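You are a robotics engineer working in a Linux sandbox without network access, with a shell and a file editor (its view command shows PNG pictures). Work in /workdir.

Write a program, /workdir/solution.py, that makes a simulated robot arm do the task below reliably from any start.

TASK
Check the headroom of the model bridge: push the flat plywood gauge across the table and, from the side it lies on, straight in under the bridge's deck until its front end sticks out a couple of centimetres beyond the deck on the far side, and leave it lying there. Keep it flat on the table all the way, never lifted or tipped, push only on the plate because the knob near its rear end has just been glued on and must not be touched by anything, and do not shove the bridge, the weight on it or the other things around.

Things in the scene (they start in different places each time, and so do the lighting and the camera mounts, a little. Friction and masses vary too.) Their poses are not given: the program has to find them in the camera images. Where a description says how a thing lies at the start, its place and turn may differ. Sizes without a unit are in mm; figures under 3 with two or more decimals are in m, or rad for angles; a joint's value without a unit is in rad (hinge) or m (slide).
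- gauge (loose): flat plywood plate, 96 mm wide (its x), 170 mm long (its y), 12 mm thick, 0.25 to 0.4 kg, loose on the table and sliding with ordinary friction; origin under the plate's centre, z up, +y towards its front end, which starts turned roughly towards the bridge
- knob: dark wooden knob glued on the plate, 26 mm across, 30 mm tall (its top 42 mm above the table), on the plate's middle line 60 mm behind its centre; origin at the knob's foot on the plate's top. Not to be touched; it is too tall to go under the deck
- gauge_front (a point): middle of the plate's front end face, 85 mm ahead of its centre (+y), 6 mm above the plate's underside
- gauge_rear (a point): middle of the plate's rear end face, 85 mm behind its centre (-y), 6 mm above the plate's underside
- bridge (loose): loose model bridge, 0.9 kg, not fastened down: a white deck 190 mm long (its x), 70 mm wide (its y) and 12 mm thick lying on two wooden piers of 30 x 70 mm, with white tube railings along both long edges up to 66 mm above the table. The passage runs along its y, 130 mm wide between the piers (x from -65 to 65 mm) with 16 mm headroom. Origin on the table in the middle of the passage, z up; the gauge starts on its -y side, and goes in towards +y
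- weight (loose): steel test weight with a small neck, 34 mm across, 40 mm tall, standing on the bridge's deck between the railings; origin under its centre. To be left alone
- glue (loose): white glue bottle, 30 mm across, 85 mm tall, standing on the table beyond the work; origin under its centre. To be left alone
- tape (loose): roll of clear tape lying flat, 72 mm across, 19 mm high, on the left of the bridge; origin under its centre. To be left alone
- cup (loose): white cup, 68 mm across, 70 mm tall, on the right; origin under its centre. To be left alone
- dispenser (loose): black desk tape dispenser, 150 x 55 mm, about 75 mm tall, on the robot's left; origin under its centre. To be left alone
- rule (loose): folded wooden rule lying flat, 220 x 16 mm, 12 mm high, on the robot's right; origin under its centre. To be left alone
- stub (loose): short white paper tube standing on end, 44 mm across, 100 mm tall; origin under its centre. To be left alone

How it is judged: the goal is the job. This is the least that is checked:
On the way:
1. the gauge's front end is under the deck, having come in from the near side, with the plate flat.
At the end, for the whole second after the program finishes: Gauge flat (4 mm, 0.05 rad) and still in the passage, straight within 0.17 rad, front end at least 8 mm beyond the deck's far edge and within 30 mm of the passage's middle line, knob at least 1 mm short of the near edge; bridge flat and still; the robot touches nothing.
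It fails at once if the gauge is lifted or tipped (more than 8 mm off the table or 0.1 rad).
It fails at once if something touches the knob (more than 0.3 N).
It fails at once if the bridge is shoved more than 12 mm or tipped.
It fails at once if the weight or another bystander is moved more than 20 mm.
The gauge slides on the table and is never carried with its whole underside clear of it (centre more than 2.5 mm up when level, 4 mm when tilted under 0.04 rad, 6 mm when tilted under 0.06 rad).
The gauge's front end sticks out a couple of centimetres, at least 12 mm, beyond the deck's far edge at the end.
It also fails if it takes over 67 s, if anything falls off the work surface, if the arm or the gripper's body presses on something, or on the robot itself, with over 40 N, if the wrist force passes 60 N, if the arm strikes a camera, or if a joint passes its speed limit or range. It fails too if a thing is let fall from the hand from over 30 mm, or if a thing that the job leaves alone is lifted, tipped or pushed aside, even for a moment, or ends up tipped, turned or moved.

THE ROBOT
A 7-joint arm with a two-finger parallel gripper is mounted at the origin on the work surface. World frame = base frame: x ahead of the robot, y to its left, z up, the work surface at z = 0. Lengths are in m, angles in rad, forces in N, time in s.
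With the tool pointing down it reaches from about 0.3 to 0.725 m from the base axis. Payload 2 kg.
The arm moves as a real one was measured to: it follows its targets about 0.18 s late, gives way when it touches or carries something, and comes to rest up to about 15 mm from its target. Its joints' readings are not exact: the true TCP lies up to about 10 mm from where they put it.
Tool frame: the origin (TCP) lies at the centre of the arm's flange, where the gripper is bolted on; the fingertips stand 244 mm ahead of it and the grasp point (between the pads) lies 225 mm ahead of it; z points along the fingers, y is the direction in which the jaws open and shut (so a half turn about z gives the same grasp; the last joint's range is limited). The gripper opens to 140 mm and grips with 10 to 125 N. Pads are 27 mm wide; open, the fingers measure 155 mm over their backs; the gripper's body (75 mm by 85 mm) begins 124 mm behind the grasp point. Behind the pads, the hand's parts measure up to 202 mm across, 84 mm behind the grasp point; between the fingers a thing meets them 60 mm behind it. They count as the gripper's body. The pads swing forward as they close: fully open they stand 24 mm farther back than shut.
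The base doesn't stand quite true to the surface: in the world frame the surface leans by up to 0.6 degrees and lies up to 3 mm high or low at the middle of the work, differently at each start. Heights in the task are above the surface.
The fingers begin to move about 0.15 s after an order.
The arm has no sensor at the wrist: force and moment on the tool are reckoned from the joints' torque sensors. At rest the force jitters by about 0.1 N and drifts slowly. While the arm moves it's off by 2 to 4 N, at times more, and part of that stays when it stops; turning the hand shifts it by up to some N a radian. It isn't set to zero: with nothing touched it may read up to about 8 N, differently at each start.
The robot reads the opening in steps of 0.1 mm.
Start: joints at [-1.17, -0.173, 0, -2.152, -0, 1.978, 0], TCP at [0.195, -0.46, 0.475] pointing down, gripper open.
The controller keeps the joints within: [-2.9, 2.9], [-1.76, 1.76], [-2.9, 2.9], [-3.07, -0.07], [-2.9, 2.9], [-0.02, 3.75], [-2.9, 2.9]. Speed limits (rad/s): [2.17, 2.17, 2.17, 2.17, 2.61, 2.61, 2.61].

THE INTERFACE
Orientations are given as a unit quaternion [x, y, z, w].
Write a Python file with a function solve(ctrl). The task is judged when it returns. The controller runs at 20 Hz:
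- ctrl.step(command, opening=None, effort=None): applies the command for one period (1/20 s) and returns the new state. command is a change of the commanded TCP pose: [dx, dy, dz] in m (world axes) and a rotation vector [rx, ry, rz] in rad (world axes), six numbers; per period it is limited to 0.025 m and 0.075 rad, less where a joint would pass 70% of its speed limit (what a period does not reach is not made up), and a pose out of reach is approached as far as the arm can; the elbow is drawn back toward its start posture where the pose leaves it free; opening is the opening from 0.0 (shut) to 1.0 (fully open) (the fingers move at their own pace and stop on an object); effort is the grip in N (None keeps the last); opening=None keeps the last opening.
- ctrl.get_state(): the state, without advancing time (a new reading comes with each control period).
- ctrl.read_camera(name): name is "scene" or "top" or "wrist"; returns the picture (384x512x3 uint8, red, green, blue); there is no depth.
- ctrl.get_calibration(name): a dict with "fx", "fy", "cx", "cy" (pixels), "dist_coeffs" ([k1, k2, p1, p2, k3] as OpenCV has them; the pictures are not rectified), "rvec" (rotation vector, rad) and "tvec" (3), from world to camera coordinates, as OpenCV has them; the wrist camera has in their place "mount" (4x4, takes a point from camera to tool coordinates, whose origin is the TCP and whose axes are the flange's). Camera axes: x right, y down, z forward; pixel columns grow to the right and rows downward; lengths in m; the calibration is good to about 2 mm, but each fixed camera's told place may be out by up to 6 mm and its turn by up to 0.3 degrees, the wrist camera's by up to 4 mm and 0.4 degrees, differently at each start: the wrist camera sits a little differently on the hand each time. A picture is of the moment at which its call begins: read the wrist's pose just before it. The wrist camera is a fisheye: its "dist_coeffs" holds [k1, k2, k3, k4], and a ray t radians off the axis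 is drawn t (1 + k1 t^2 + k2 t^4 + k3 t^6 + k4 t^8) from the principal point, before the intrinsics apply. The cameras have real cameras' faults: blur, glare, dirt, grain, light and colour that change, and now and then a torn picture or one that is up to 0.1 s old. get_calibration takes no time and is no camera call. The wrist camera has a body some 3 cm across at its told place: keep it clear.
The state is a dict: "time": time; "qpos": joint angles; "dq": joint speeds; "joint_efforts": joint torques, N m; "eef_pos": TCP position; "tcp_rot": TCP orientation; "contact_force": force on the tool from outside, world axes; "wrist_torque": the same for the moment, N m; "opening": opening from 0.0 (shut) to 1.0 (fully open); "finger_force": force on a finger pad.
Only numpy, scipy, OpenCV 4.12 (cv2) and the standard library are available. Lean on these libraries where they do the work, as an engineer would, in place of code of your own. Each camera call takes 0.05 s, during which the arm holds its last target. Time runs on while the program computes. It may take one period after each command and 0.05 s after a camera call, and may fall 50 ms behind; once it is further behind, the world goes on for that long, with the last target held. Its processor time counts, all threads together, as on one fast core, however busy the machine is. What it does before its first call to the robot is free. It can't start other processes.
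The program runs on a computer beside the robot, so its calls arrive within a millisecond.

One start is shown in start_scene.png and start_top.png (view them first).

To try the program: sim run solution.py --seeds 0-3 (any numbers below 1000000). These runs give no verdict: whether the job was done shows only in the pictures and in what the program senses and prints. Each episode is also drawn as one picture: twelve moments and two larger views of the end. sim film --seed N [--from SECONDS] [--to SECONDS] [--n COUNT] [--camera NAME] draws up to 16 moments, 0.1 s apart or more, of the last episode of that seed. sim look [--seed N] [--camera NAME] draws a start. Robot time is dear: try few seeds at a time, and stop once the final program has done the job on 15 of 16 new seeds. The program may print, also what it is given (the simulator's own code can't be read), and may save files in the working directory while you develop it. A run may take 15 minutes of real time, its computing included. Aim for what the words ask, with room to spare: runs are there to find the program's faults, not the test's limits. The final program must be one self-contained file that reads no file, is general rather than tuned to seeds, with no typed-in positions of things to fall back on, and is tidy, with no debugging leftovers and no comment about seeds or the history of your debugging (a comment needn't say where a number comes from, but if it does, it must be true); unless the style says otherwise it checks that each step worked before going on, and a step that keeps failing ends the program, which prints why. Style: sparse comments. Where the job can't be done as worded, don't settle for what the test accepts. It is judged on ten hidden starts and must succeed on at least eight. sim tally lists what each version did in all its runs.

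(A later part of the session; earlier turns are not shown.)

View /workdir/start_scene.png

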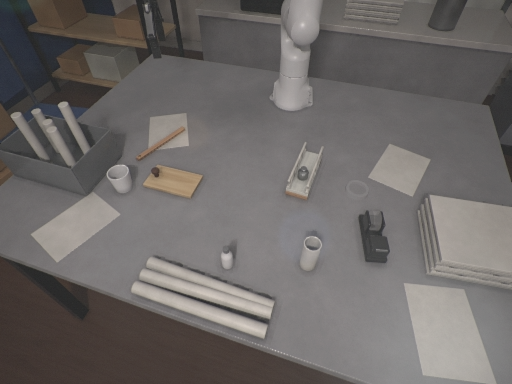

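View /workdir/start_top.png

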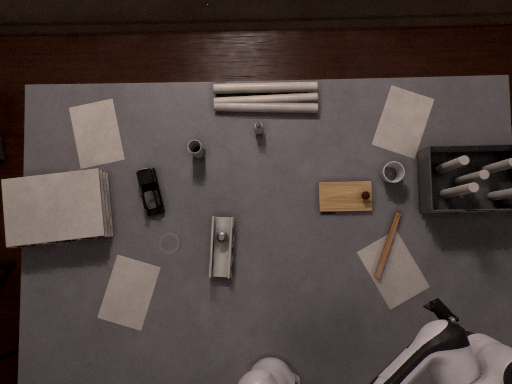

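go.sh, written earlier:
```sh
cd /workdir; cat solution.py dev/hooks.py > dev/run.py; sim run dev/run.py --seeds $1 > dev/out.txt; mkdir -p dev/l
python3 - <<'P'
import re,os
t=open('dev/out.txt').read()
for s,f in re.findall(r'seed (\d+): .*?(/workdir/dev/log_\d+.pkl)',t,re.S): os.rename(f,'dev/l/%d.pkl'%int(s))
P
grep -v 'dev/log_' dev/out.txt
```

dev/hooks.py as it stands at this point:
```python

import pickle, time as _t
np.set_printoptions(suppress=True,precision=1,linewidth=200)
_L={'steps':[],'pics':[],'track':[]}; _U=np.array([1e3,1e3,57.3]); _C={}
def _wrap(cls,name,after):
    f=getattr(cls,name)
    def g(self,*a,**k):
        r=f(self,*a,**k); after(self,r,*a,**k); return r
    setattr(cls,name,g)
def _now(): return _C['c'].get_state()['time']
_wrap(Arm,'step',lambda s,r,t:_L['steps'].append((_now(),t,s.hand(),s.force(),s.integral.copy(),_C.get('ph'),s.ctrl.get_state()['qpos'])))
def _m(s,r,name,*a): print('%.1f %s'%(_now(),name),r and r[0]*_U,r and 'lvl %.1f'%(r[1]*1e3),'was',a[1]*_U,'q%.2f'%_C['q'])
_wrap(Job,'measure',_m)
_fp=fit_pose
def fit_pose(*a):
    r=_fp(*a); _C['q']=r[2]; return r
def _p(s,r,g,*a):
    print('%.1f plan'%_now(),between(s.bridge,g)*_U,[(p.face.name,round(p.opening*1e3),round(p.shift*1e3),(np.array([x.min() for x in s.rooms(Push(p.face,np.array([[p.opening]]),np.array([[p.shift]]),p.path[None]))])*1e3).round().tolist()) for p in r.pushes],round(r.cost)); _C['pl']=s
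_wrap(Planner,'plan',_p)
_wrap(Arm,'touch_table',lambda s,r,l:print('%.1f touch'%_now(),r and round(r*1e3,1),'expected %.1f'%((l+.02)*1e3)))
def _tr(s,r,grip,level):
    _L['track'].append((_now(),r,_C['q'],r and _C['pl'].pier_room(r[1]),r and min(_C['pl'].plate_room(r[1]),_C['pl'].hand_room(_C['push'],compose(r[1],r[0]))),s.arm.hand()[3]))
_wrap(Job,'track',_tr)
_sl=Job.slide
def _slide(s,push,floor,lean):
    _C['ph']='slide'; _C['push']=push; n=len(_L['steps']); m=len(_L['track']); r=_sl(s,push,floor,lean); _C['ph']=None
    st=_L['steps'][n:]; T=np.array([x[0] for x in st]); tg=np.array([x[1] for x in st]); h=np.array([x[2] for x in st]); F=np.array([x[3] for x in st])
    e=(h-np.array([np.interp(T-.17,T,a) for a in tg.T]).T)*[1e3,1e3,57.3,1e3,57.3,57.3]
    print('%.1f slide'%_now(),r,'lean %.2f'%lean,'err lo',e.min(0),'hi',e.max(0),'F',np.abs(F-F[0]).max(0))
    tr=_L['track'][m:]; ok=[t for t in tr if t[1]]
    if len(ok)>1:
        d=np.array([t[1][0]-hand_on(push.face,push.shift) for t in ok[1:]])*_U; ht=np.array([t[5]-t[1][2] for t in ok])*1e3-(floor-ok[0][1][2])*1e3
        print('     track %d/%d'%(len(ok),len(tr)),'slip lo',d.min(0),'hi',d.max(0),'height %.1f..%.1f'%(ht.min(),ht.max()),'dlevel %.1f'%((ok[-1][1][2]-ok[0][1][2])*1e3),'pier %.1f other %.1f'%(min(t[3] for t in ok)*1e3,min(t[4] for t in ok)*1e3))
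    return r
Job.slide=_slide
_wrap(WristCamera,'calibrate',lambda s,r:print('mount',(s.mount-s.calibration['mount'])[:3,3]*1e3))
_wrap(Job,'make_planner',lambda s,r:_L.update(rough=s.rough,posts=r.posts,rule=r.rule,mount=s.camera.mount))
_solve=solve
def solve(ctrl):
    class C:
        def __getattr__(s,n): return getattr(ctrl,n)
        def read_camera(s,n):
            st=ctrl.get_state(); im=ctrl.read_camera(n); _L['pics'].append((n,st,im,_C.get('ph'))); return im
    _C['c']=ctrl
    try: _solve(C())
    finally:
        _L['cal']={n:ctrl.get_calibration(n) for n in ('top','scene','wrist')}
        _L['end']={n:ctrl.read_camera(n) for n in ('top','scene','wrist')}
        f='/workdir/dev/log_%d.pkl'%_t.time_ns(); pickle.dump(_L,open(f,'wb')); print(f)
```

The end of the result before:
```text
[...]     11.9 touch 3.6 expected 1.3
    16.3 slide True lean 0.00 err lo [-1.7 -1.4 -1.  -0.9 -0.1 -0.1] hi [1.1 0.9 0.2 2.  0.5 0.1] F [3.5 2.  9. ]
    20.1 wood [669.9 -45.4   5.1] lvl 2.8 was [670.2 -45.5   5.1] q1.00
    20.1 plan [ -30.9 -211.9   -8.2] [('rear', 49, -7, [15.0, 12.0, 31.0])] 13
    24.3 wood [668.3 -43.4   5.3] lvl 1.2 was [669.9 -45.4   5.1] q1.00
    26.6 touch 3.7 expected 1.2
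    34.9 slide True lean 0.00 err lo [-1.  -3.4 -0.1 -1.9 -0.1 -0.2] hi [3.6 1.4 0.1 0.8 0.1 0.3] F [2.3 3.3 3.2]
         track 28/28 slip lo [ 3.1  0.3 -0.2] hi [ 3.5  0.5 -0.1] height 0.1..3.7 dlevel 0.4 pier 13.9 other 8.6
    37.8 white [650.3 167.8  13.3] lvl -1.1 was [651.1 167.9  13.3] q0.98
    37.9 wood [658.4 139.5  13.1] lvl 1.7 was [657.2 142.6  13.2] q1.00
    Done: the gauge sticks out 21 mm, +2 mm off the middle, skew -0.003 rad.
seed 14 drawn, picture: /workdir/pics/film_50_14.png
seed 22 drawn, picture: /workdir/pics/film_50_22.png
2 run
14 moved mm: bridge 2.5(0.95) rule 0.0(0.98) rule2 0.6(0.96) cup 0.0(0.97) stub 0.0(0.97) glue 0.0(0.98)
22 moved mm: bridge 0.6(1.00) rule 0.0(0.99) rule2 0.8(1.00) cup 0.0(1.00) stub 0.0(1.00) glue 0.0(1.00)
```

```bash
cd /workdir; cat solution.py | sed -n '1,140p'; awk 'length>120{print FILENAME": "FNR": "length}' solution.py
```

```bash
cd /workdir; sed -n '/^# -* planning/,$p' solution.py
```

```text
"""Push the plywood gauge in under the model bridge with the two fingertips.

The fixed cameras find everything roughly, the wrist camera measures gauge and
bridge, and a planner chains pushes on the plate's rear and side faces in which
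both fingers stay on the plate without slipping. A planar pose is (x, y, turn).
"""
from collections import namedtuple

import cv2
import numpy as np
from scipy.ndimage import gaussian_filter1d
from scipy.optimize import least_squares
from scipy.spatial.transform import Rotation

cv2.setNumThreads(1)

PLATE_X, PLATE_Y, PLATE_TOP = 0.048, 0.085, 0.012
DECK_X, DECK_Y, DECK_TOP, PASSAGE_X = 0.095, 0.035, 0.028, 0.065
RAIL_Y, RAIL_Z, RAIL_TOP = 0.0327, 0.062, 0.066
RULE = 0.008, 0.110
PAD_HALF, PAD_THICK, FULL_OPENING = 0.0135, 0.0075, 0.140

STICK_OUT = 0.024
GOAL_Y = DECK_Y + STICK_OUT - PLATE_Y
TRAVEL_HEIGHT, PUSH_HEIGHT = 0.125, 0.0035
STAND_OFF, BACK_OFF = 0.009, 0.010
REACH = 0.72
PUSH_SPEED, TIGHT_SPEED = 0.055, 0.030
FINGER_FRICTION = 0.55
PERIOD = 0.05
TIME_LIMIT, TIME_PER_PUSH = 67.0, 15.0

# normal: direction of the push in the plate's frame; turn: the hand's turn on the plate;
# span: how far from the face's middle a pad may stand; keep_off: and how near.
Face = namedtuple("Face", "name normal depth turn widest span keep_off camera_leads lean")
REAR = Face("rear", (0.0, 1.0), PLATE_Y, 0.0, 0.064, 0.032, 0.017, True, 0.0)
RIGHT = Face("right", (-1.0, 0.0), PLATE_X, np.pi / 2, 0.100, 0.068, -1.0, True, 0.25)
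LEFT = Face("left", (1.0, 0.0), PLATE_X, np.pi / 2, 0.100, 0.068, -1.0, False, 0.0)
Push = namedtuple("Push", "face opening shift path")
Plan = namedtuple("Plan", "cost order values pushes")


class Failure(Exception):
    pass


# ---------------------------------------------------------------- geometry

def wrap(angle):
    return (angle + np.pi) % (2 * np.pi) - np.pi


def stack(*columns):
    return np.stack(np.broadcast_arrays(*columns), axis=-1)


def place(pose, point):
    c, s = np.cos(pose[..., 2]), np.sin(pose[..., 2])
    x, y = point[..., 0], point[..., 1]
    return stack(pose[..., 0] + c * x - s * y, pose[..., 1] + s * x + c * y)


def compose(a, b):
    a, b = np.asarray(a, float), np.asarray(b, float)
    xy = place(a, b)
    return stack(xy[..., 0], xy[..., 1], a[..., 2] + b[..., 2])


def invert(pose):
    return compose(pose * [0, 0, -1], pose * [-1, -1, 0])


def between(a, b):
    pose = compose(invert(a), b)
    pose[..., 2] = wrap(pose[..., 2])
    return pose


def arc_end(twist):
    half = twist[..., 2] / 2
    chord = place(stack(0.0, 0.0, half), twist) * np.sinc(half / np.pi)[..., None]
    return stack(chord[..., 0], chord[..., 1], twist[..., 2])


def arc_poses(start, twist, count):
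    share = np.linspace(0, 1, count)[:, None]
    return compose(start[..., None, :], arc_end(twist[..., None, :] * share))


def pose_at(place_on_path, along, path):
    return stack(*(np.interp(place_on_path, along, axis) for axis in np.transpose(path)))


def finger_length(opening):
    swing = opening / 0.2 - 0.049
    return 0.144 + 0.1 * np.sqrt(1 - swing ** 2)


def hand_on(face, shift, gap=0.0):
    """Pose of the point between the fingertips in the plate's frame."""
    (nx, ny), back = face.normal, face.depth + PAD_HALF + gap
    return stack(shift * ny - back * nx, -shift * nx - back * ny, face.turn)


def box_distance(pose, half_x, half_y, points):
    dx, dy = points[..., 0] - pose[..., 0], points[..., 1] - pose[..., 1]
    c, s = np.cos(pose[..., 2]), np.sin(pose[..., 2])
    x, y = np.abs(c * dx + s * dy) - half_x, np.abs(c * dy - s * dx) - half_y
    return np.hypot(np.maximum(x, 0), np.maximum(y, 0)) + np.minimum(np.maximum(x, y), 0)


def box_gap(a, ax, ay, b, bx, by):
    """Widest gap between two rectangles along any of their axes."""
    dx, dy, turn = b[0] - a[..., 0], b[1] - a[..., 1], b[2] - a[..., 2]
    c, s = np.abs(np.cos(turn)), np.abs(np.sin(turn))
    gaps = []
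    for angle, (px, py), (qx, qy) in ((a[..., 2], (ax, ay), (bx, by)), (b[2], (bx, by), (ax, ay))):
        gaps.append(np.abs(np.cos(angle) * dx + np.sin(angle) * dy) - px - qx * c - qy * s)
        gaps.append(np.abs(np.cos(angle) * dy - np.sin(angle) * dx) - py - qx * s - qy * c)
    return np.maximum.reduce(gaps)


def box_edges(half_x, half_y, z, spacing, ends=True, sides=True):
    """Samples (x, y, z, outward normal) along a level rectangle."""
    def along(half):
        count = max(int(2 * half / spacing), 2)
        return half * ((np.arange(count) + 0.5) * 2 / count - 1)
    rows = []
    for sign in (-1, 1):
        if sides:
            rows.append(stack(sign * half_x, along(half_y), z, sign, 0))
        if ends:
            rows.append(stack(along(half_x), sign * half_y, z, 0, sign))
    return np.vstack(rows)


def circle_edges(radius, z, bright_inside=True):
    angle = np.linspace(0, 2 * np.pi, 16, endpoint=False)
    c, s, sign = np.cos(angle), np.sin(angle), 1 if bright_inside else -1
    return stack(radius * c, radius * s, z, sign * c, sign * s)
solution.py: 483: 122
solution.py: 804: 121
solution.py: 814: 123
```

```text
# ---------------------------------------------------------------- planning

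def grip_use(twist, face, opening, shift):
    """Shares of the fingers' friction and of their spacing that a motion of the plate needs."""
    # The plate may rest on its corners or on its whole underside.
    x = PLATE_X * np.outer([1, 0.58], [1, 1, -1, -1])
    y = PLATE_Y * np.outer([1, 0.58], [1, -1, 1, -1])
    twist = twist[..., None, None, :]
    vx, vy = twist[..., 0] - twist[..., 2] * y, twist[..., 1] + twist[..., 2] * x
    fx, fy, moment = (np.sum(v / np.hypot(vx, vy), axis=-1) for v in (vx, vy, x * vy - y * vx))
    nx, ny = face.normal
    normal, shear = np.maximum(fx * nx + fy * ny, 0.1), fx * ny - fy * nx
    lever = (moment - face.depth * shear) / normal - shift[..., None]
    return np.concatenate([shear / normal / FINGER_FRICTION, 2 * lever / (opening[..., None] + PAD_THICK)], axis=-1)


class Planner:
    """Optimises chains of arcs, laid backwards from the goal, for a few orders of faces.

    Parameters: the goal's sideways and angular slack, then for each push its opening,
    its shift along the face and (length, slip angle, curvature) for each arc.
    """

    ORDERS = ((REAR,), (LEFT, REAR), (RIGHT, REAR),
              (LEFT, RIGHT, REAR), (RIGHT, LEFT, REAR), (REAR, LEFT, REAR), (REAR, RIGHT, REAR))
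    PUSH_COST, LEAST_ROOM = 4.5, 0.004

    def __init__(self, bridge, rule, posts):
        self.bridge, self.rule, self.posts = bridge, rule, np.array(posts)
        self.piers = compose(bridge, [[side * (DECK_X + PASSAGE_X) / 2, 0, 0] for side in (-1, 1)])
        self.random = np.random.default_rng(0)

    def pier_room(self, plate):
        return np.minimum(*(box_gap(plate, PLATE_X, PLATE_Y, pier, (DECK_X - PASSAGE_X) / 2, DECK_Y)
                            for pier in self.piers))

    def post_room(self, poses, half_x, half_y):
        return np.minimum.reduce([box_distance(poses, half_x, half_y, post) - post[2] for post in self.posts])

    def plate_room(self, plate):
        return np.minimum(self.post_room(plate, PLATE_X, PLATE_Y), box_gap(plate, PLATE_X, PLATE_Y, self.rule, *RULE))

    def hand_room(self, push, hand):
        """Only the pads are low enough to meet the rule; the wider links meet the tall things."""
        pads, links = (push.opening / 2 + PAD_THICK, PAD_HALF), (push.opening / 2 + 0.034, 0.019)
        return np.minimum.reduce([box_gap(hand, *pads, self.rule, *RULE), self.post_room(hand, *links),
                                  box_gap(hand, *links, self.bridge, DECK_X, DECK_Y)])

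    def unpack(self, order, values, count):
        """For a batch of parameters: the pushes, their arcs' lengths and grip uses, and the kinks between arcs."""
        pose = compose(self.bridge, stack(values[:, 0], GOAL_Y, values[:, 1]))
        pushes, lengths, uses, kinks, k = [], [], [], [], 2
        for face in order[::-1]:
            arcs = values[:, k + 2:k + (8 if pushes else 11)].reshape(len(values), -1, 3)
            opening = values[:, k:k + 1]
            shift = values[:, k + 1:k + 2] * np.minimum(face.span - opening / 2, opening / 2 - face.keep_off)
            heading = place(stack(0.0, 0.0, arcs[..., 1]), np.array(face.normal))
            twist = stack(heading[..., 0], heading[..., 1], arcs[..., 2])
            path = pose[:, None]
            for step in np.moveaxis(twist * arcs[..., :1], 1, 0):
                path = np.concatenate([path, arc_poses(path[:, -1], -step, count)[:, 1:]], axis=1)
            pose, k = path[:, -1], k + 2 + arcs[0].size
            pushes.insert(0, Push(face, opening, shift, path[:, ::-1]))
            lengths.append(arcs[..., 0])
            uses.append(grip_use(twist, face, opening, shift))
            kinks.append(np.diff(arcs[..., 1] + (face.depth + PAD_HALF) * arcs[..., 2]))
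        return pushes, np.hstack(lengths), np.hstack(uses), np.hstack(kinks)

    def rooms(self, push):
        """Plate to piers, plate and hand to everything else, and the reach to spare."""
        face, _, shift, plate = push
        hand = np.concatenate([compose(plate[:, :1], hand_on(face, shift, STAND_OFF)),
                               compose(plate, hand_on(face, shift)),
                               compose(plate[:, -1:], hand_on(face, shift, BACK_OFF))], axis=1)
        others = np.hstack([self.plate_room(plate), self.hand_room(push, hand)])
        radius = np.hypot(hand[..., 0], hand[..., 1])
        return self.pier_room(plate), others, np.minimum(REACH + 0.25 * face.lean - radius, radius - 0.32)

    def residuals(self, order, values, gauge):
        pushes, lengths, uses, kinks = self.unpack(order, values, 9)
        miss = between(gauge, pushes[0].path[:, 0])
        terms = [miss / [0.0007, 0.0007, 0.005], values[:, :2] / [0.005, 0.025],
                 np.sqrt(14 * lengths + 0.2), uses * np.sqrt(0.15 + 8 * lengths[..., None]),
                 12 * np.maximum(np.abs(uses) - 0.6, 0), 1.5 * kinks]
        for push in pushes:
            piers, others, reach = self.rooms(push)
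            inside = between(self.bridge, push.path)
            entered = np.clip((inside[..., 1] + PLATE_Y + DECK_Y + 0.015) / 0.03, 0, 1)
            terms += [(push.face.widest - push.opening) / 0.03, push.shift / 0.03, entered * inside[..., 2] / 0.15]
            for room, wanted, scale in ((piers, 0.017, 0.010), (piers, 0.010, 0.002), (others, 0.025, 0.030),
                                        (others, 0.013, 0.003), (reach, 0.0, 0.025)):
                terms.append(np.maximum(wanted - room, 0) / scale)
        return np.hstack([term.reshape(len(values), -1) for term in terms])

    def optimise(self, order, gauge, scatter=0.0, earlier=None):
        offset = between(self.bridge, gauge)
        run = max(GOAL_Y - offset[1], 0.003)
        rows = [(0, -0.009, 0.009, 0.005), (0, -0.06, 0.06, 0.03)]  # guess, bounds, scale
        for k, face in enumerate(order[::-1]):
            rows += [(face.widest - 0.002, 0.036, face.widest, 0.02), (0, -1, 1, 0.5)]
            if face is REAR:
                entry = min(0.1, run / 2)
                lengths = [entry] + 2 * [(run - entry) / 2] if k == 0 else [0.02, 0.02]
            else:
                lengths = 2 * [max(-offset[0] * face.normal[0] / 2, 0.01)]
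            for length in lengths:
                rows += [(min(length, 0.35), 0, 0.4, 0.03), (0, -0.5, 0.5, 0.15), (0, -1 / face.depth, 1 / face.depth, 2)]
        guess, low, high, scale = np.array(rows).T
        if earlier:
            guess = earlier.values[:len(guess)]
        guess = np.clip(guess + scatter * scale * self.random.normal(size=len(guess)), low, high)

        def jacobian(values):
            batch = self.residuals(order, np.vstack([values, values + np.diag(scale) * 1e-4]), gauge)
            return (batch[1:] - batch[0]).T / (scale * 1e-4)

        result = least_squares(lambda values: self.residuals(order, values[None], gauge)[0], guess, jacobian,
                               bounds=(low, high), x_scale=scale, ftol=2e-3, max_nfev=45)
        pushes, _, uses, _ = self.unpack(order, result.x[None], 60)
        piers, others, reach = np.min([[room.min() for room in self.rooms(push)] for push in pushes], axis=0)
        miss = np.abs(between(gauge, pushes[0].path[0, 0]))
        least = min(self.LEAST_ROOM, max(self.pier_room(gauge) - 0.001, 0.001))
        sound = (piers > least and others > self.LEAST_ROOM and reach > -0.03
                 and np.abs(uses).max() < 0.95 and np.all(miss < [0.003, 0.003, 0.03]))
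        squeeze = max(0.012 - piers, 0.014 - others, 0) / 0.001
        cost = 2 * result.cost + squeeze + self.PUSH_COST * len(order) if sound else np.inf
        pushes = [Push(p.face, p.opening.item(), p.shift.item(), p.path[0]) for p in pushes]
        plan = Plan(cost, order, result.x, pushes)
        if len(order) > 1 and np.linalg.norm(pushes[0].path[-1, :2] - gauge[:2]) < 0.006:
            return self.optimise(order[1:], gauge, earlier=plan)
        return plan

    def plan(self, gauge, most_pushes, earlier=None):
        """The rest of the earlier plan if it still holds, otherwise the cheapest plan found."""
        best = Plan(np.inf, None, None, None)
        if earlier and 1 < len(earlier.order) <= most_pushes + 1:
            best = self.optimise(earlier.order[1:], gauge, earlier=earlier)
            if best.cost < 1.2 * earlier.cost:
                return best
        for scatter in (0.0, 0.7, 1.0):
            for order in self.ORDERS:
                if len(order) <= most_pushes and best.cost > (self.PUSH_COST + 3) * len(order):
                    best = min(best, self.optimise(order, gauge, scatter), key=lambda plan: plan.cost)
            if best.cost < 30 + 40 * scatter:
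                break
        if np.isinf(best.cost):
            raise Failure("there is no clear way to push the gauge into the passage in the time left")
        return best


# ------------------------------------------------------------------ motion

HAND_DOWN = Rotation.from_euler("ZX", [-np.pi / 2, np.pi])


def hand_rotation(turn, lean, roll):
    return Rotation.from_euler("ZXY", [turn, -lean, roll]) * HAND_DOWN


def hand_state(state):
    """(x, y, turn, z, lean, roll) of the point between the fingertips; at turn 0 the camera is on the +y side."""
    rotation = Rotation.from_quat(state["tcp_rot"])
    x, y, z = state["eef_pos"] + rotation.apply([0, 0, finger_length(state["opening"] * FULL_OPENING)])
    turn, pitch, roll = (rotation * HAND_DOWN.inv()).as_euler("ZXY")
    return np.array([x, y, wrap(turn - np.pi / 2) + np.pi / 2, z, -pitch, roll])


class Arm:
    """PI control of the fingertips, against the arm's lag and friction."""

    LAG, GAIN, INTEGRAL_GAIN = 0.17, 0.6, 4.0
    UNIT = np.array([0.001, 0.001, 0.005, 0.001, 0.005, 0.005])
    SPEED = np.array([0.35, 0.35, 0.9, 0.13, 0.4, 0.4])

    def __init__(self, ctrl):
        self.ctrl = ctrl
        state = ctrl.get_state()
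        self.target, self.integral, self.error = hand_state(state), np.zeros(6), np.zeros(6)
        self.sent = np.array(state["eef_pos"]), Rotation.from_quat(state["tcp_rot"])
        self.history = [(state["time"], self.target)]
        self.opening = state["opening"] * FULL_OPENING

    def time(self):
        return self.ctrl.get_state()["time"]

    def hand(self):
        return hand_state(self.ctrl.get_state())

    def force(self):
        return np.array(self.ctrl.get_state()["contact_force"])

    def step(self, target):
        state = self.ctrl.get_state()
        self.history = self.history[-10:] + [(state["time"] + PERIOD, target)]
        times, targets = zip(*self.history)
        error = pose_at(state["time"] - self.LAG, times, targets) - hand_state(state)
        self.integral += self.INTEGRAL_GAIN * PERIOD * np.clip(error, -4 * self.UNIT, 4 * self.UNIT)
        self.integral = np.clip(self.integral, -25 * self.UNIT, 25 * self.UNIT)
        x, y, turn, z, lean, roll = target + self.integral + self.GAIN * np.clip(error, -8 * self.UNIT, 8 * self.UNIT)
        rotation = hand_rotation(turn, lean, roll)
        position = [x, y, z] - rotation.apply([0, 0, finger_length(state["opening"] * FULL_OPENING)])
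        move, spin = position - self.sent[0], (rotation * self.sent[1].inv()).as_rotvec()
        share = 1 / max(1, np.linalg.norm(move) / 0.0245, np.linalg.norm(spin) / 0.07)
        self.ctrl.step(np.r_[move, spin] * share, self.opening / FULL_OPENING)
        self.sent = self.sent[0] + move * share, Rotation.from_rotvec(spin * share) * self.sent[1]
        self.target, self.error = target, error

    def move(self, pose, z, lean=0.0, least_time=0.3):
        start, goal = self.target, np.r_[pose, z, lean, 0.0]
        span = np.abs(goal - start)
        span[:2] = np.hypot(*span[:2])
        steps = int(max(1.5 * np.max(span / self.SPEED), least_time) / PERIOD) + 1
        for share in np.arange(1, steps + 1) / steps:
            self.step(start + (goal - start) * share ** 2 * (3 - 2 * share))

    def settle(self, tolerance, timeout=1.5):
        """Hold the target until the hand is within so many UNITs of it; returns whether it got there."""
        for k in range(int(timeout / PERIOD)):
            self.step(self.target)
            if k > 2 and np.all((np.abs(self.hand() - self.target) / self.UNIT) < tolerance):
                return True
        return False

    def rest(self):
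        """Stand still long enough for a picture not to be stale."""
        self.settle(6.0, 0.6)
        for _ in range(4):
            self.ctrl.step(np.zeros(6))

    def touch_table(self, lowest):
        """Lower the fingertips until they stop on something, and return that height."""
        heights, forces = [], []
        while self.target[3] > lowest:
            self.step(self.target - [0, 0, 0, 0.018 * PERIOD, 0, 0])
            heights.append(self.hand()[3])
            forces.append(self.force()[2])
            rise = forces[-1] - np.median(forces)
            if len(heights) > 4 and (rise > 12 or (rise > 3.5 and heights[-3] - heights[-1] < 0.0005)):
                self.target = np.r_[self.target[:3], heights[-1], self.target[4:]]
                self.history = [(self.time(), self.target)]
                self.integral[3] = 0.0
                return heights[-1]
        return None


# --------------------------------------------------------------------- job

class Job:
    def __init__(self, ctrl):
        self.arm, self.camera = Arm(ctrl), WristCamera(ctrl)
        self.camera.calibrate()
        self.rough = survey(ctrl)
        self.gauge, self.bridge = self.rough["gauge"], self.rough["bridge"]
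        self.level, self.planner = 0.005, None

    def measure(self, channel, edges, guess, bridge=None):
        """Pose of a thing and height of the table under it, from two wrist pictures that agree, or None."""
        grid = Grid(guess[:2] - 0.16, guess[:2] + 0.16, 0.002)
        results = []
        for attempt in range(6):
            view = self.camera.view()
            reach, swing = (0.04, 8) if attempt < 3 else (0.07, 30)
            near = np.linalg.norm(grid.points - guess[:2], axis=-1) < reach
            seen = self.camera.unhidden(view, edges, guess, self.level, bridge)
            pose, _ = locate([view], channel, seen[::2] + [0, 0, self.level, 0, 0], grid,
                             guess[2] + np.radians(np.arange(-swing, swing + 1, 2)), near)
            seen = self.camera.unhidden(view, edges, pose, self.level, bridge)
            pose, level, quality = fit_pose(view, channel, seen, pose, self.level, (0.01, 0.01, 0.05, 0.01), (6, 3, 3))
            if quality > 0.65:
                result = np.r_[pose, level]
                for other in results:
                    if np.all(np.abs(result - other) < [0.002, 0.002, 0.015, 0.003]):
                        return (result + other)[:3] / 2, (level + other[3]) / 2
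                results.append(result)
        return None

    def measure_bridge(self):
        found = self.measure("white", bridge_edges(0.005), self.bridge)
        if found:
            self.bridge, self.level = found
        return bool(found)

    def measure_gauge(self):
        found = self.measure("wood", plate_edges(0.006), self.gauge, self.bridge)
        if found:
            self.gauge, self.level = found
        return bool(found)

    def look(self, name, pose, turn, *measures):
        """Measure with the wrist camera above the pose; from a little aside if glare or dirt is in the way."""
        for aside in ((0, 0), (-0.04, -0.015), (0.04, 0.015)):
            hand = compose(np.r_[pose[:2], turn], (aside[0], aside[1] - 0.08, 0))
            hand[:2] *= min(1, REACH / np.hypot(*hand[:2]))
            self.arm.move(hand, self.level + TRAVEL_HEIGHT)
            self.arm.rest()
            if all(measure() for measure in measures):
                return
        raise Failure(f"the wrist camera does not show the {name} clearly")

    def make_planner(self):
        """Carry the bystanders from the top camera's frame into the arm's, by way of gauge and bridge."""
        anchors = np.array([self.rough["gauge"][:2], self.rough["bridge"][:2]])
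        shifts = np.array([self.gauge[:2], self.bridge[:2]]) - anchors

        def carried(point):
            return point[:2] + np.average(shifts, axis=0, weights=np.sum((anchors - point[:2]) ** 2, axis=1) ** -2)

        posts = [(self.rough["cup"], 0.036), (self.rough["stub"], 0.024)] + [(p, 0.017) for p in self.rough["bottles"]]
        rule = np.r_[carried(self.rough["rule"]), self.rough["rule"][2]]
        return Planner(self.bridge, rule, [(*carried(point), radius) for point, radius in posts])

    def track(self, grip, level):
        """The hand's pose on the plate, the plate's pose and the table's height, or None if unsure."""
        view = self.camera.view()
        guess = compose(view.hand[:3], invert(grip))
        seen = self.camera.unhidden(view, plate_edges(0.006), guess, level, self.bridge)
        pose, level, quality = fit_pose(view, "wood", seen, guess, level, (0.005, 0.005, 0.04, 0.004), (9, 3))
        return (between(pose, view.hand[:3]), pose, level) if quality > 0.7 else None

    def set_down(self, push):
        """Bring the fingertips down beside the face; returns the table's height (None on a miss) and the lean."""
        arm, face = self.arm, push.face
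        stand = hand_on(face, push.shift, STAND_OFF)
        hand = compose(self.gauge, stand)
        lean = np.clip((np.hypot(*hand[:2]) - REACH + 0.02) / 0.25, 0, face.lean)
        arm.opening = push.opening
        arm.move(hand, self.level + TRAVEL_HEIGHT, lean)
        arm.settle(3.0, 0.8)
        arm.move(hand, self.level + 0.055, lean)
        if face.camera_leads:
            arm.rest()
            if self.measure_gauge():
                hand = compose(self.gauge, stand)
                arm.move(hand, self.level + 0.055, lean, least_time=0.1)
        if not (arm.settle([2, 2, 4, 5, 5, 5], 2.0) or arm.settle([4, 4, 6, 6, 6, 6], 1.0)):
            return None, lean
        arm.move(hand, self.level + 0.015, lean, least_time=1.0)
        floor = arm.touch_table(self.level - 0.02)
        if floor is None or floor > self.level + 0.009 + PAD_HALF * lean:
            return None, lean
        return floor, lean

    def smooth_path(self, push):
        """The planned path in steps of about a millimetre, smoothed and starting where the plate really is."""
        along = np.r_[0, np.cumsum(np.linalg.norm(np.diff(push.path, axis=0) * [1, 1, 0.1], axis=1) + 1e-9)]
        even = np.linspace(0, along[-1], int(along[-1] / 0.001) + 2)
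        miss = self.gauge - push.path[0]
        path = pose_at(even, along, push.path) + [0, 0, miss[2] - wrap(miss[2])]
        path += (self.gauge - path[0]) * np.clip(1 - even / max(0.7 * along[-1], 0.02), 0, 1)[:, None]
        padded = np.pad(path, ((24, 24), (0, 0)), mode="reflect", reflect_type="odd")
        return even, gaussian_filter1d(padded, 6, axis=0)[24:-24]

    def slide(self, push, floor, lean):
        """Push the plate along the path; stops early, returning False, if it strays or jams."""
        arm, face = self.arm, push.face
        grip = hand_on(face, push.shift)
        stand = hand_on(face, push.shift, STAND_OFF)
        along, path = self.smooth_path(push)
        room = np.minimum(self.planner.pier_room(path), self.planner.hand_room(push, compose(path, grip)))
        limits = np.interp(np.minimum(room, self.planner.plate_room(path)), [0.02, 0.05], [TIGHT_SPEED, PUSH_SPEED])
        seen = self.track(stand, self.level) if face.camera_leads else None
        first_level = level = seen[2] if seen else self.level
        calm, held, strikes = arm.force(), grip.copy(), 0
        done, speed, clock, count = -STAND_OFF, 0.01, arm.time(), 0
        while True:
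            elapsed, clock = max(min(arm.time() - clock, 2 * PERIOD), PERIOD), arm.time()
            limit = 0.02 if done < 0.003 else np.interp(done, along, limits)
            limit = max(limit / (1 + np.sum((arm.error / arm.UNIT / [4, 4, 4, 2, 6, 6]) ** 2)), 0.008)
            if -0.004 < done < 0 and np.hypot(*arm.error[:2]) > 0.0018:
                limit = 0.002
            speed = min(limit, speed + 0.08 * elapsed, 0.008 + (along[-1] - done))
            done = min(done + speed * elapsed, along[-1])
            self.gauge = pose_at(done, along, path)
            hand = compose(self.gauge, held + (stand - grip) * max(-done, 0) / STAND_OFF)
            # Joint friction jolts the fingers upwards as they set off, so they leave the table only gradually.
            height = np.interp(done, [-STAND_OFF, 0.003, 0.02], [0, 0.001, PUSH_HEIGHT])
            arm.step(np.r_[hand, floor + height + np.clip(level - first_level, -0.007, 0.007), lean, 0])
            if done >= along[-1]:
                arm.settle([1.5, 1.5, 4, 3, 4, 4], 0.6)
                return True
            if np.linalg.norm((arm.force() - calm)[:2]) > 14:
                break
            count += 1
            if face.camera_leads and done > 0.008 and count % 4 == 0:
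                seen = self.track(held, level)
                if seen is None or np.any(np.abs(seen[0] - grip) > [0.011, 0.011, 0.08]):
                    strikes += 1
                    if strikes == 3:
                        break
                else:
                    strikes = 0
                    held[:2] += 0.3 * (seen[0] - held)[:2]
                    level += 0.3 * (seen[2] - level)
        self.gauge = compose(arm.hand()[:3], invert(held))
        return False

    def withdraw(self, face, lean):
        hand = self.arm.hand()
        back = place(np.array([0, 0, self.gauge[2]]), -BACK_OFF * np.array(face.normal))
        pose = hand[:3] + np.r_[back, 0]
        self.arm.move(pose, self.arm.target[3] - 0.002, lean, least_time=0.5)
        self.arm.settle([3, 3, 9, 9, 9, 9], 1.2)
        self.arm.move(pose, self.level + TRAVEL_HEIGHT, lean)

    def result(self):
        """How far the front end sticks out, how far it is off the middle line, and the gauge's skew."""
        side, ahead, skew = between(self.bridge, compose(self.gauge, (0, PLATE_Y, 0)))
        return ahead - DECK_Y, side, skew

    def run(self):
        self.arm.opening = RIGHT.widest
        self.look("bridge", self.bridge, self.bridge[2], self.measure_bridge)
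        self.gauge = self.gauge + (self.bridge - self.rough["bridge"]) * [1, 1, 0]
        self.look("gauge", self.gauge, self.gauge[2], self.measure_gauge)
        self.planner = self.make_planner()
        plan, misses = None, 0
        while True:
            plan = self.planner.plan(self.gauge, (TIME_LIMIT - self.arm.time()) // TIME_PER_PUSH, plan)
            push = plan.pushes[0]
            floor, lean = self.set_down(push)
            if floor is None:
                self.arm.move(self.arm.target[:3], self.level + TRAVEL_HEIGHT, lean)
                misses += 1
            else:
                misses += not self.slide(push, floor, lean)
                self.withdraw(push.face, lean)
            if self.result()[0] > STICK_OUT / 2:
                self.look("gauge under the bridge", self.bridge, self.bridge[2], self.measure_bridge, self.measure_gauge)
            else:
                self.look("gauge", self.gauge, self.gauge[2] + push.face.turn, self.measure_gauge)
            out, side, skew = self.result()
            if out > STICK_OUT - 0.008:
                break
            if misses > 2:
                raise Failure("the pushes keep going wrong")
        if out > STICK_OUT + 0.012 or abs(side) > 0.02 or abs(skew) > 0.12:
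            raise Failure("the gauge went through, but too far or askew")
        print(f"Done: the gauge sticks out {out * 1e3:.0f} mm, {side * 1e3:+.0f} mm off the middle, skew {skew:+.3f} rad.")


def solve(ctrl):
    try:
        Job(ctrl).run()
    except Failure as reason:
        print(f"Stopped: {reason}.")
```

```bash
cd /workdir; python3 - <<'E'
s=open('solution.py').read()
def R(a,b):
    global s
    assert a in s,a
    s=s.replace(a,b)
R('''                rows += [(min(length, 0.35), 0, 0.4, 0.03), (0, -0.5, 0.5, 0.15), (0, -1 / face.depth, 1 / face.depth, 2)]''','''                rows += [(min(length, 0.35), 0, 0.4, 0.03), (0, -0.5, 0.5, 0.15),
                         (0, -1 / face.depth, 1 / face.depth, 2)]''')
R('self.look("gauge under the bridge", self','self.look("gauge and bridge", self')
R('''        print(f"Done: the gauge sticks out {out * 1e3:.0f} mm, {side * 1e3:+.0f} mm off the middle, skew {skew:+.3f} rad.")''','''        shove = np.linalg.norm(between(self.planner.bridge, self.bridge) * [1, 1, DECK_X])
        if shove > 0.006:
            raise Failure(f"the gauge went through, but the bridge moved {shove * 1e3:.0f} mm")
        print(f"Done: the gauge sticks out {out * 1e3:.0f} mm, {side * 1e3:+.0f} mm off the middle, "
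              f"skew {skew:+.3f} rad; the bridge is within {shove * 1e3:.1f} mm of where it was.")''')
R('"name normal depth','"normal depth')
for n in ('rear','right','left'): R('Face("%s", '%n,'Face(')
R('''# span: how far from the face's middle a pad may stand; keep_off: and how near.''','''# span, keep_off: how far from and how near to the face's middle a pad may stand;
# lean: how far the hand may tilt over the plate to gain reach.''')
open('solution.py','w').write(s)
h=open('dev/hooks.py').read()
open('dev/hooks.py','w').write(h.replace('p.face.name','p.face.normal'))
E
awk 'length>120' solution.py; sim run solution.py --seeds 1001-1004; sim film --seed 1001 --n 2 --camera scene
```

```text
seed 1001: ran (28.14 s, 0.14 s of it while the program computed)
  peaks (forces smoothed over 0.04 s; joint_speed as a share of its limit): {'wrist_N': 7.7, 'joint_speed': 0.34}
  printed:
    Done: the gauge sticks out 20 mm, +1 mm off the middle, skew -0.001 rad; the bridge is within 0.5 mm of where it was.
seed 1002: ran (29.69 s, 0.14 s of it while the program computed)
  peaks (forces smoothed over 0.04 s; joint_speed as a share of its limit): {'wrist_N': 6.38, 'joint_speed': 0.35}
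  printed:
    Done: the gauge sticks out 19 mm, +3 mm off the middle, skew -0.008 rad; the bridge is within 0.4 mm of where it was.
seed 1003: ran (39.62 s, 0.27 s of it while the program computed)
  peaks (forces smoothed over 0.04 s; joint_speed as a share of its limit): {'wrist_N': 7.25, 'joint_speed': 0.51}
  printed:
    Done: the gauge sticks out 21 mm, +0 mm off the middle, skew -0.001 rad; the bridge is within 0.4 mm of where it was.
seed 1004: ran (56.12 s, 0.67 s of it while the program computed)
  peaks (forces smoothed over 0.04 s; joint_speed as a share of its limit): {'wrist_N': 7.14, 'joint_speed': 0.49}
  printed:
    Stopped: the pushes keep going wrong.
seed 1001 drawn, picture: /workdir/pics/film_54_1001.png
seed 1002 drawn, picture: /workdir/pics/film_54_1002.png
seed 1003 drawn, picture: /workdir/pics/film_54_1003.png
seed 1004 drawn, picture: /workdir/pics/film_54_1004.png
4 run
picture: /workdir/pics/part_0_1001.png
```

View /workdir/pics/film_54_1004.png

```bash
cd /workdir; bash dev/go.sh 1004
```

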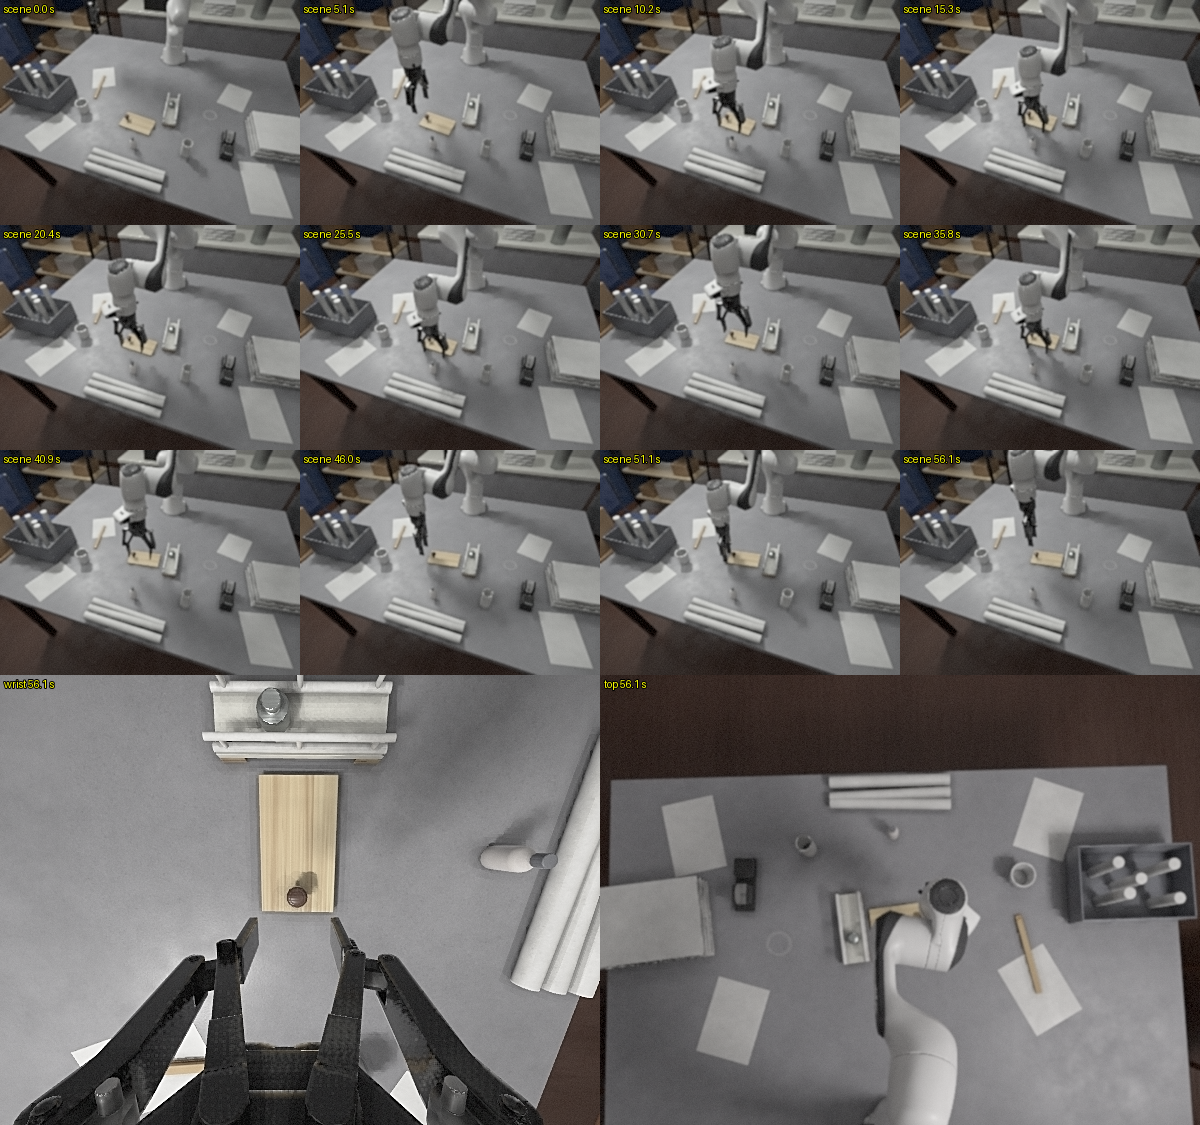

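```text
seed 1004: ran (56.83 s, 0.53 s of it while the program computed)
  peaks (forces smoothed over 0.04 s; joint_speed as a share of its limit): {'wrist_N': 7.4, 'joint_speed': 0.49}
  printed:
    mount [-1.1 -0.3  5.7]
    3.6 white [529.9 105.2   6.1] lvl 0.9 was [521.  102.7   5.8] q0.99
    5.3 wood [654.5 -49.1  -5.8] lvl 3.1 was [655.2 -43.5  -5.9] q0.97
    5.5 plan [ 107.5 -166.6  -11.9] [((-1.0, 0.0), 100, 0, [26.0, 25.0, 56.0]), ((0.0, 1.0), 64, 0, [17.0, 70.0, 144.0])] 13
    9.7 wood [655.4 -44.7  -5.6] lvl 5.4 was [654.5 -49.1  -5.8] q0.81
    12.6 touch 6.2 expected 5.4
    15.2 slide False lean 0.11 err lo [-0.4 -0.6 -0.1 -1.4 -0.1 -0. ] hi [6.3 0.1 0.1 0.5 0.3 0. ] F [5.6 2.  5.8]
    18.8 wood [628.  -45.9  -4. ] lvl 5.2 was [633.3 -43.2  -4. ] q0.98
    19.0 plan [  81.5 -160.6  -10.1] [((-1.0, 0.0), 100, 0, [26.0, 27.0, 82.0]), ((0.0, 1.0), 64, 0, [17.0, 70.0, 141.0])] 13
    21.0 wood [627.2 -43.8  -3.7] lvl 4.7 was [628.  -45.9  -4. ] q0.89
    23.8 touch 4.8 expected 4.7
    28.9 slide True lean 0.00 err lo [-0.9 -0.8 -0.4 -1.7 -0.1 -0.1] hi [6.3 0.4 0.  0.7 0.3 0.1] F [5.5 2.8 8.2]
         track 13/13 slip lo [-0.1 -1.5 -0.3] hi [ 0.2 -1.1 -0.3] height -1.1..4.3 dlevel 0.3 pier 26.7 other 28.7
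    32.1 wood [547.8 -43.9   6.8] lvl 5.8 was [546.8 -40.8   6.7] q0.86
    32.1 plan [   2.  -150.2    0.7] [((0.0, 1.0), 64, 0, [17.0, 70.0, 139.0])] 7
    36.4 wood [544.8 -42.5   6.9] lvl 2.9 was [547.8 -43.9   6.8] q0.72
    39.0 touch 2.3 expected 2.9
    41.6 slide False lean 0.00 err lo [-2.1 -1.7 -0.1 -1.8 -0.1 -0.2] hi [3.5 1.6 0.7 0.5 0.1 0.4] F [4.9 3.3 6.9]
    44.6 wood [541.7 -30.5   6.8] lvl 4.9 was [540.9 -25.2   6.7] q0.87
    44.6 plan [  -2.7 -136.1    0.7] [((0.0, 1.0), 63, -1, [14.0, 70.0, 149.0])] 7
    46.9 wood [540.9 -27.6   6.7] lvl 2.9 was [541.7 -30.5   6.8] q0.74
    49.5 touch 2.2 expected 2.9
    52.3 slide False lean 0.00 err lo [-1.8 -2.  -0.1 -1.4 -0.2 -0.1] hi [ 3.3  2.5  0.1  0.1 -0.   0.2] F [3.4 3.7 7.2]
    55.4 wood [542.  -13.4   6.5] lvl 5.7 was [539.9 -11.7   6.4] q0.74
    Stopped: the pushes keep going wrong.
seed 1004 drawn, picture: /workdir/pics/film_55_1004.png
1 run
```

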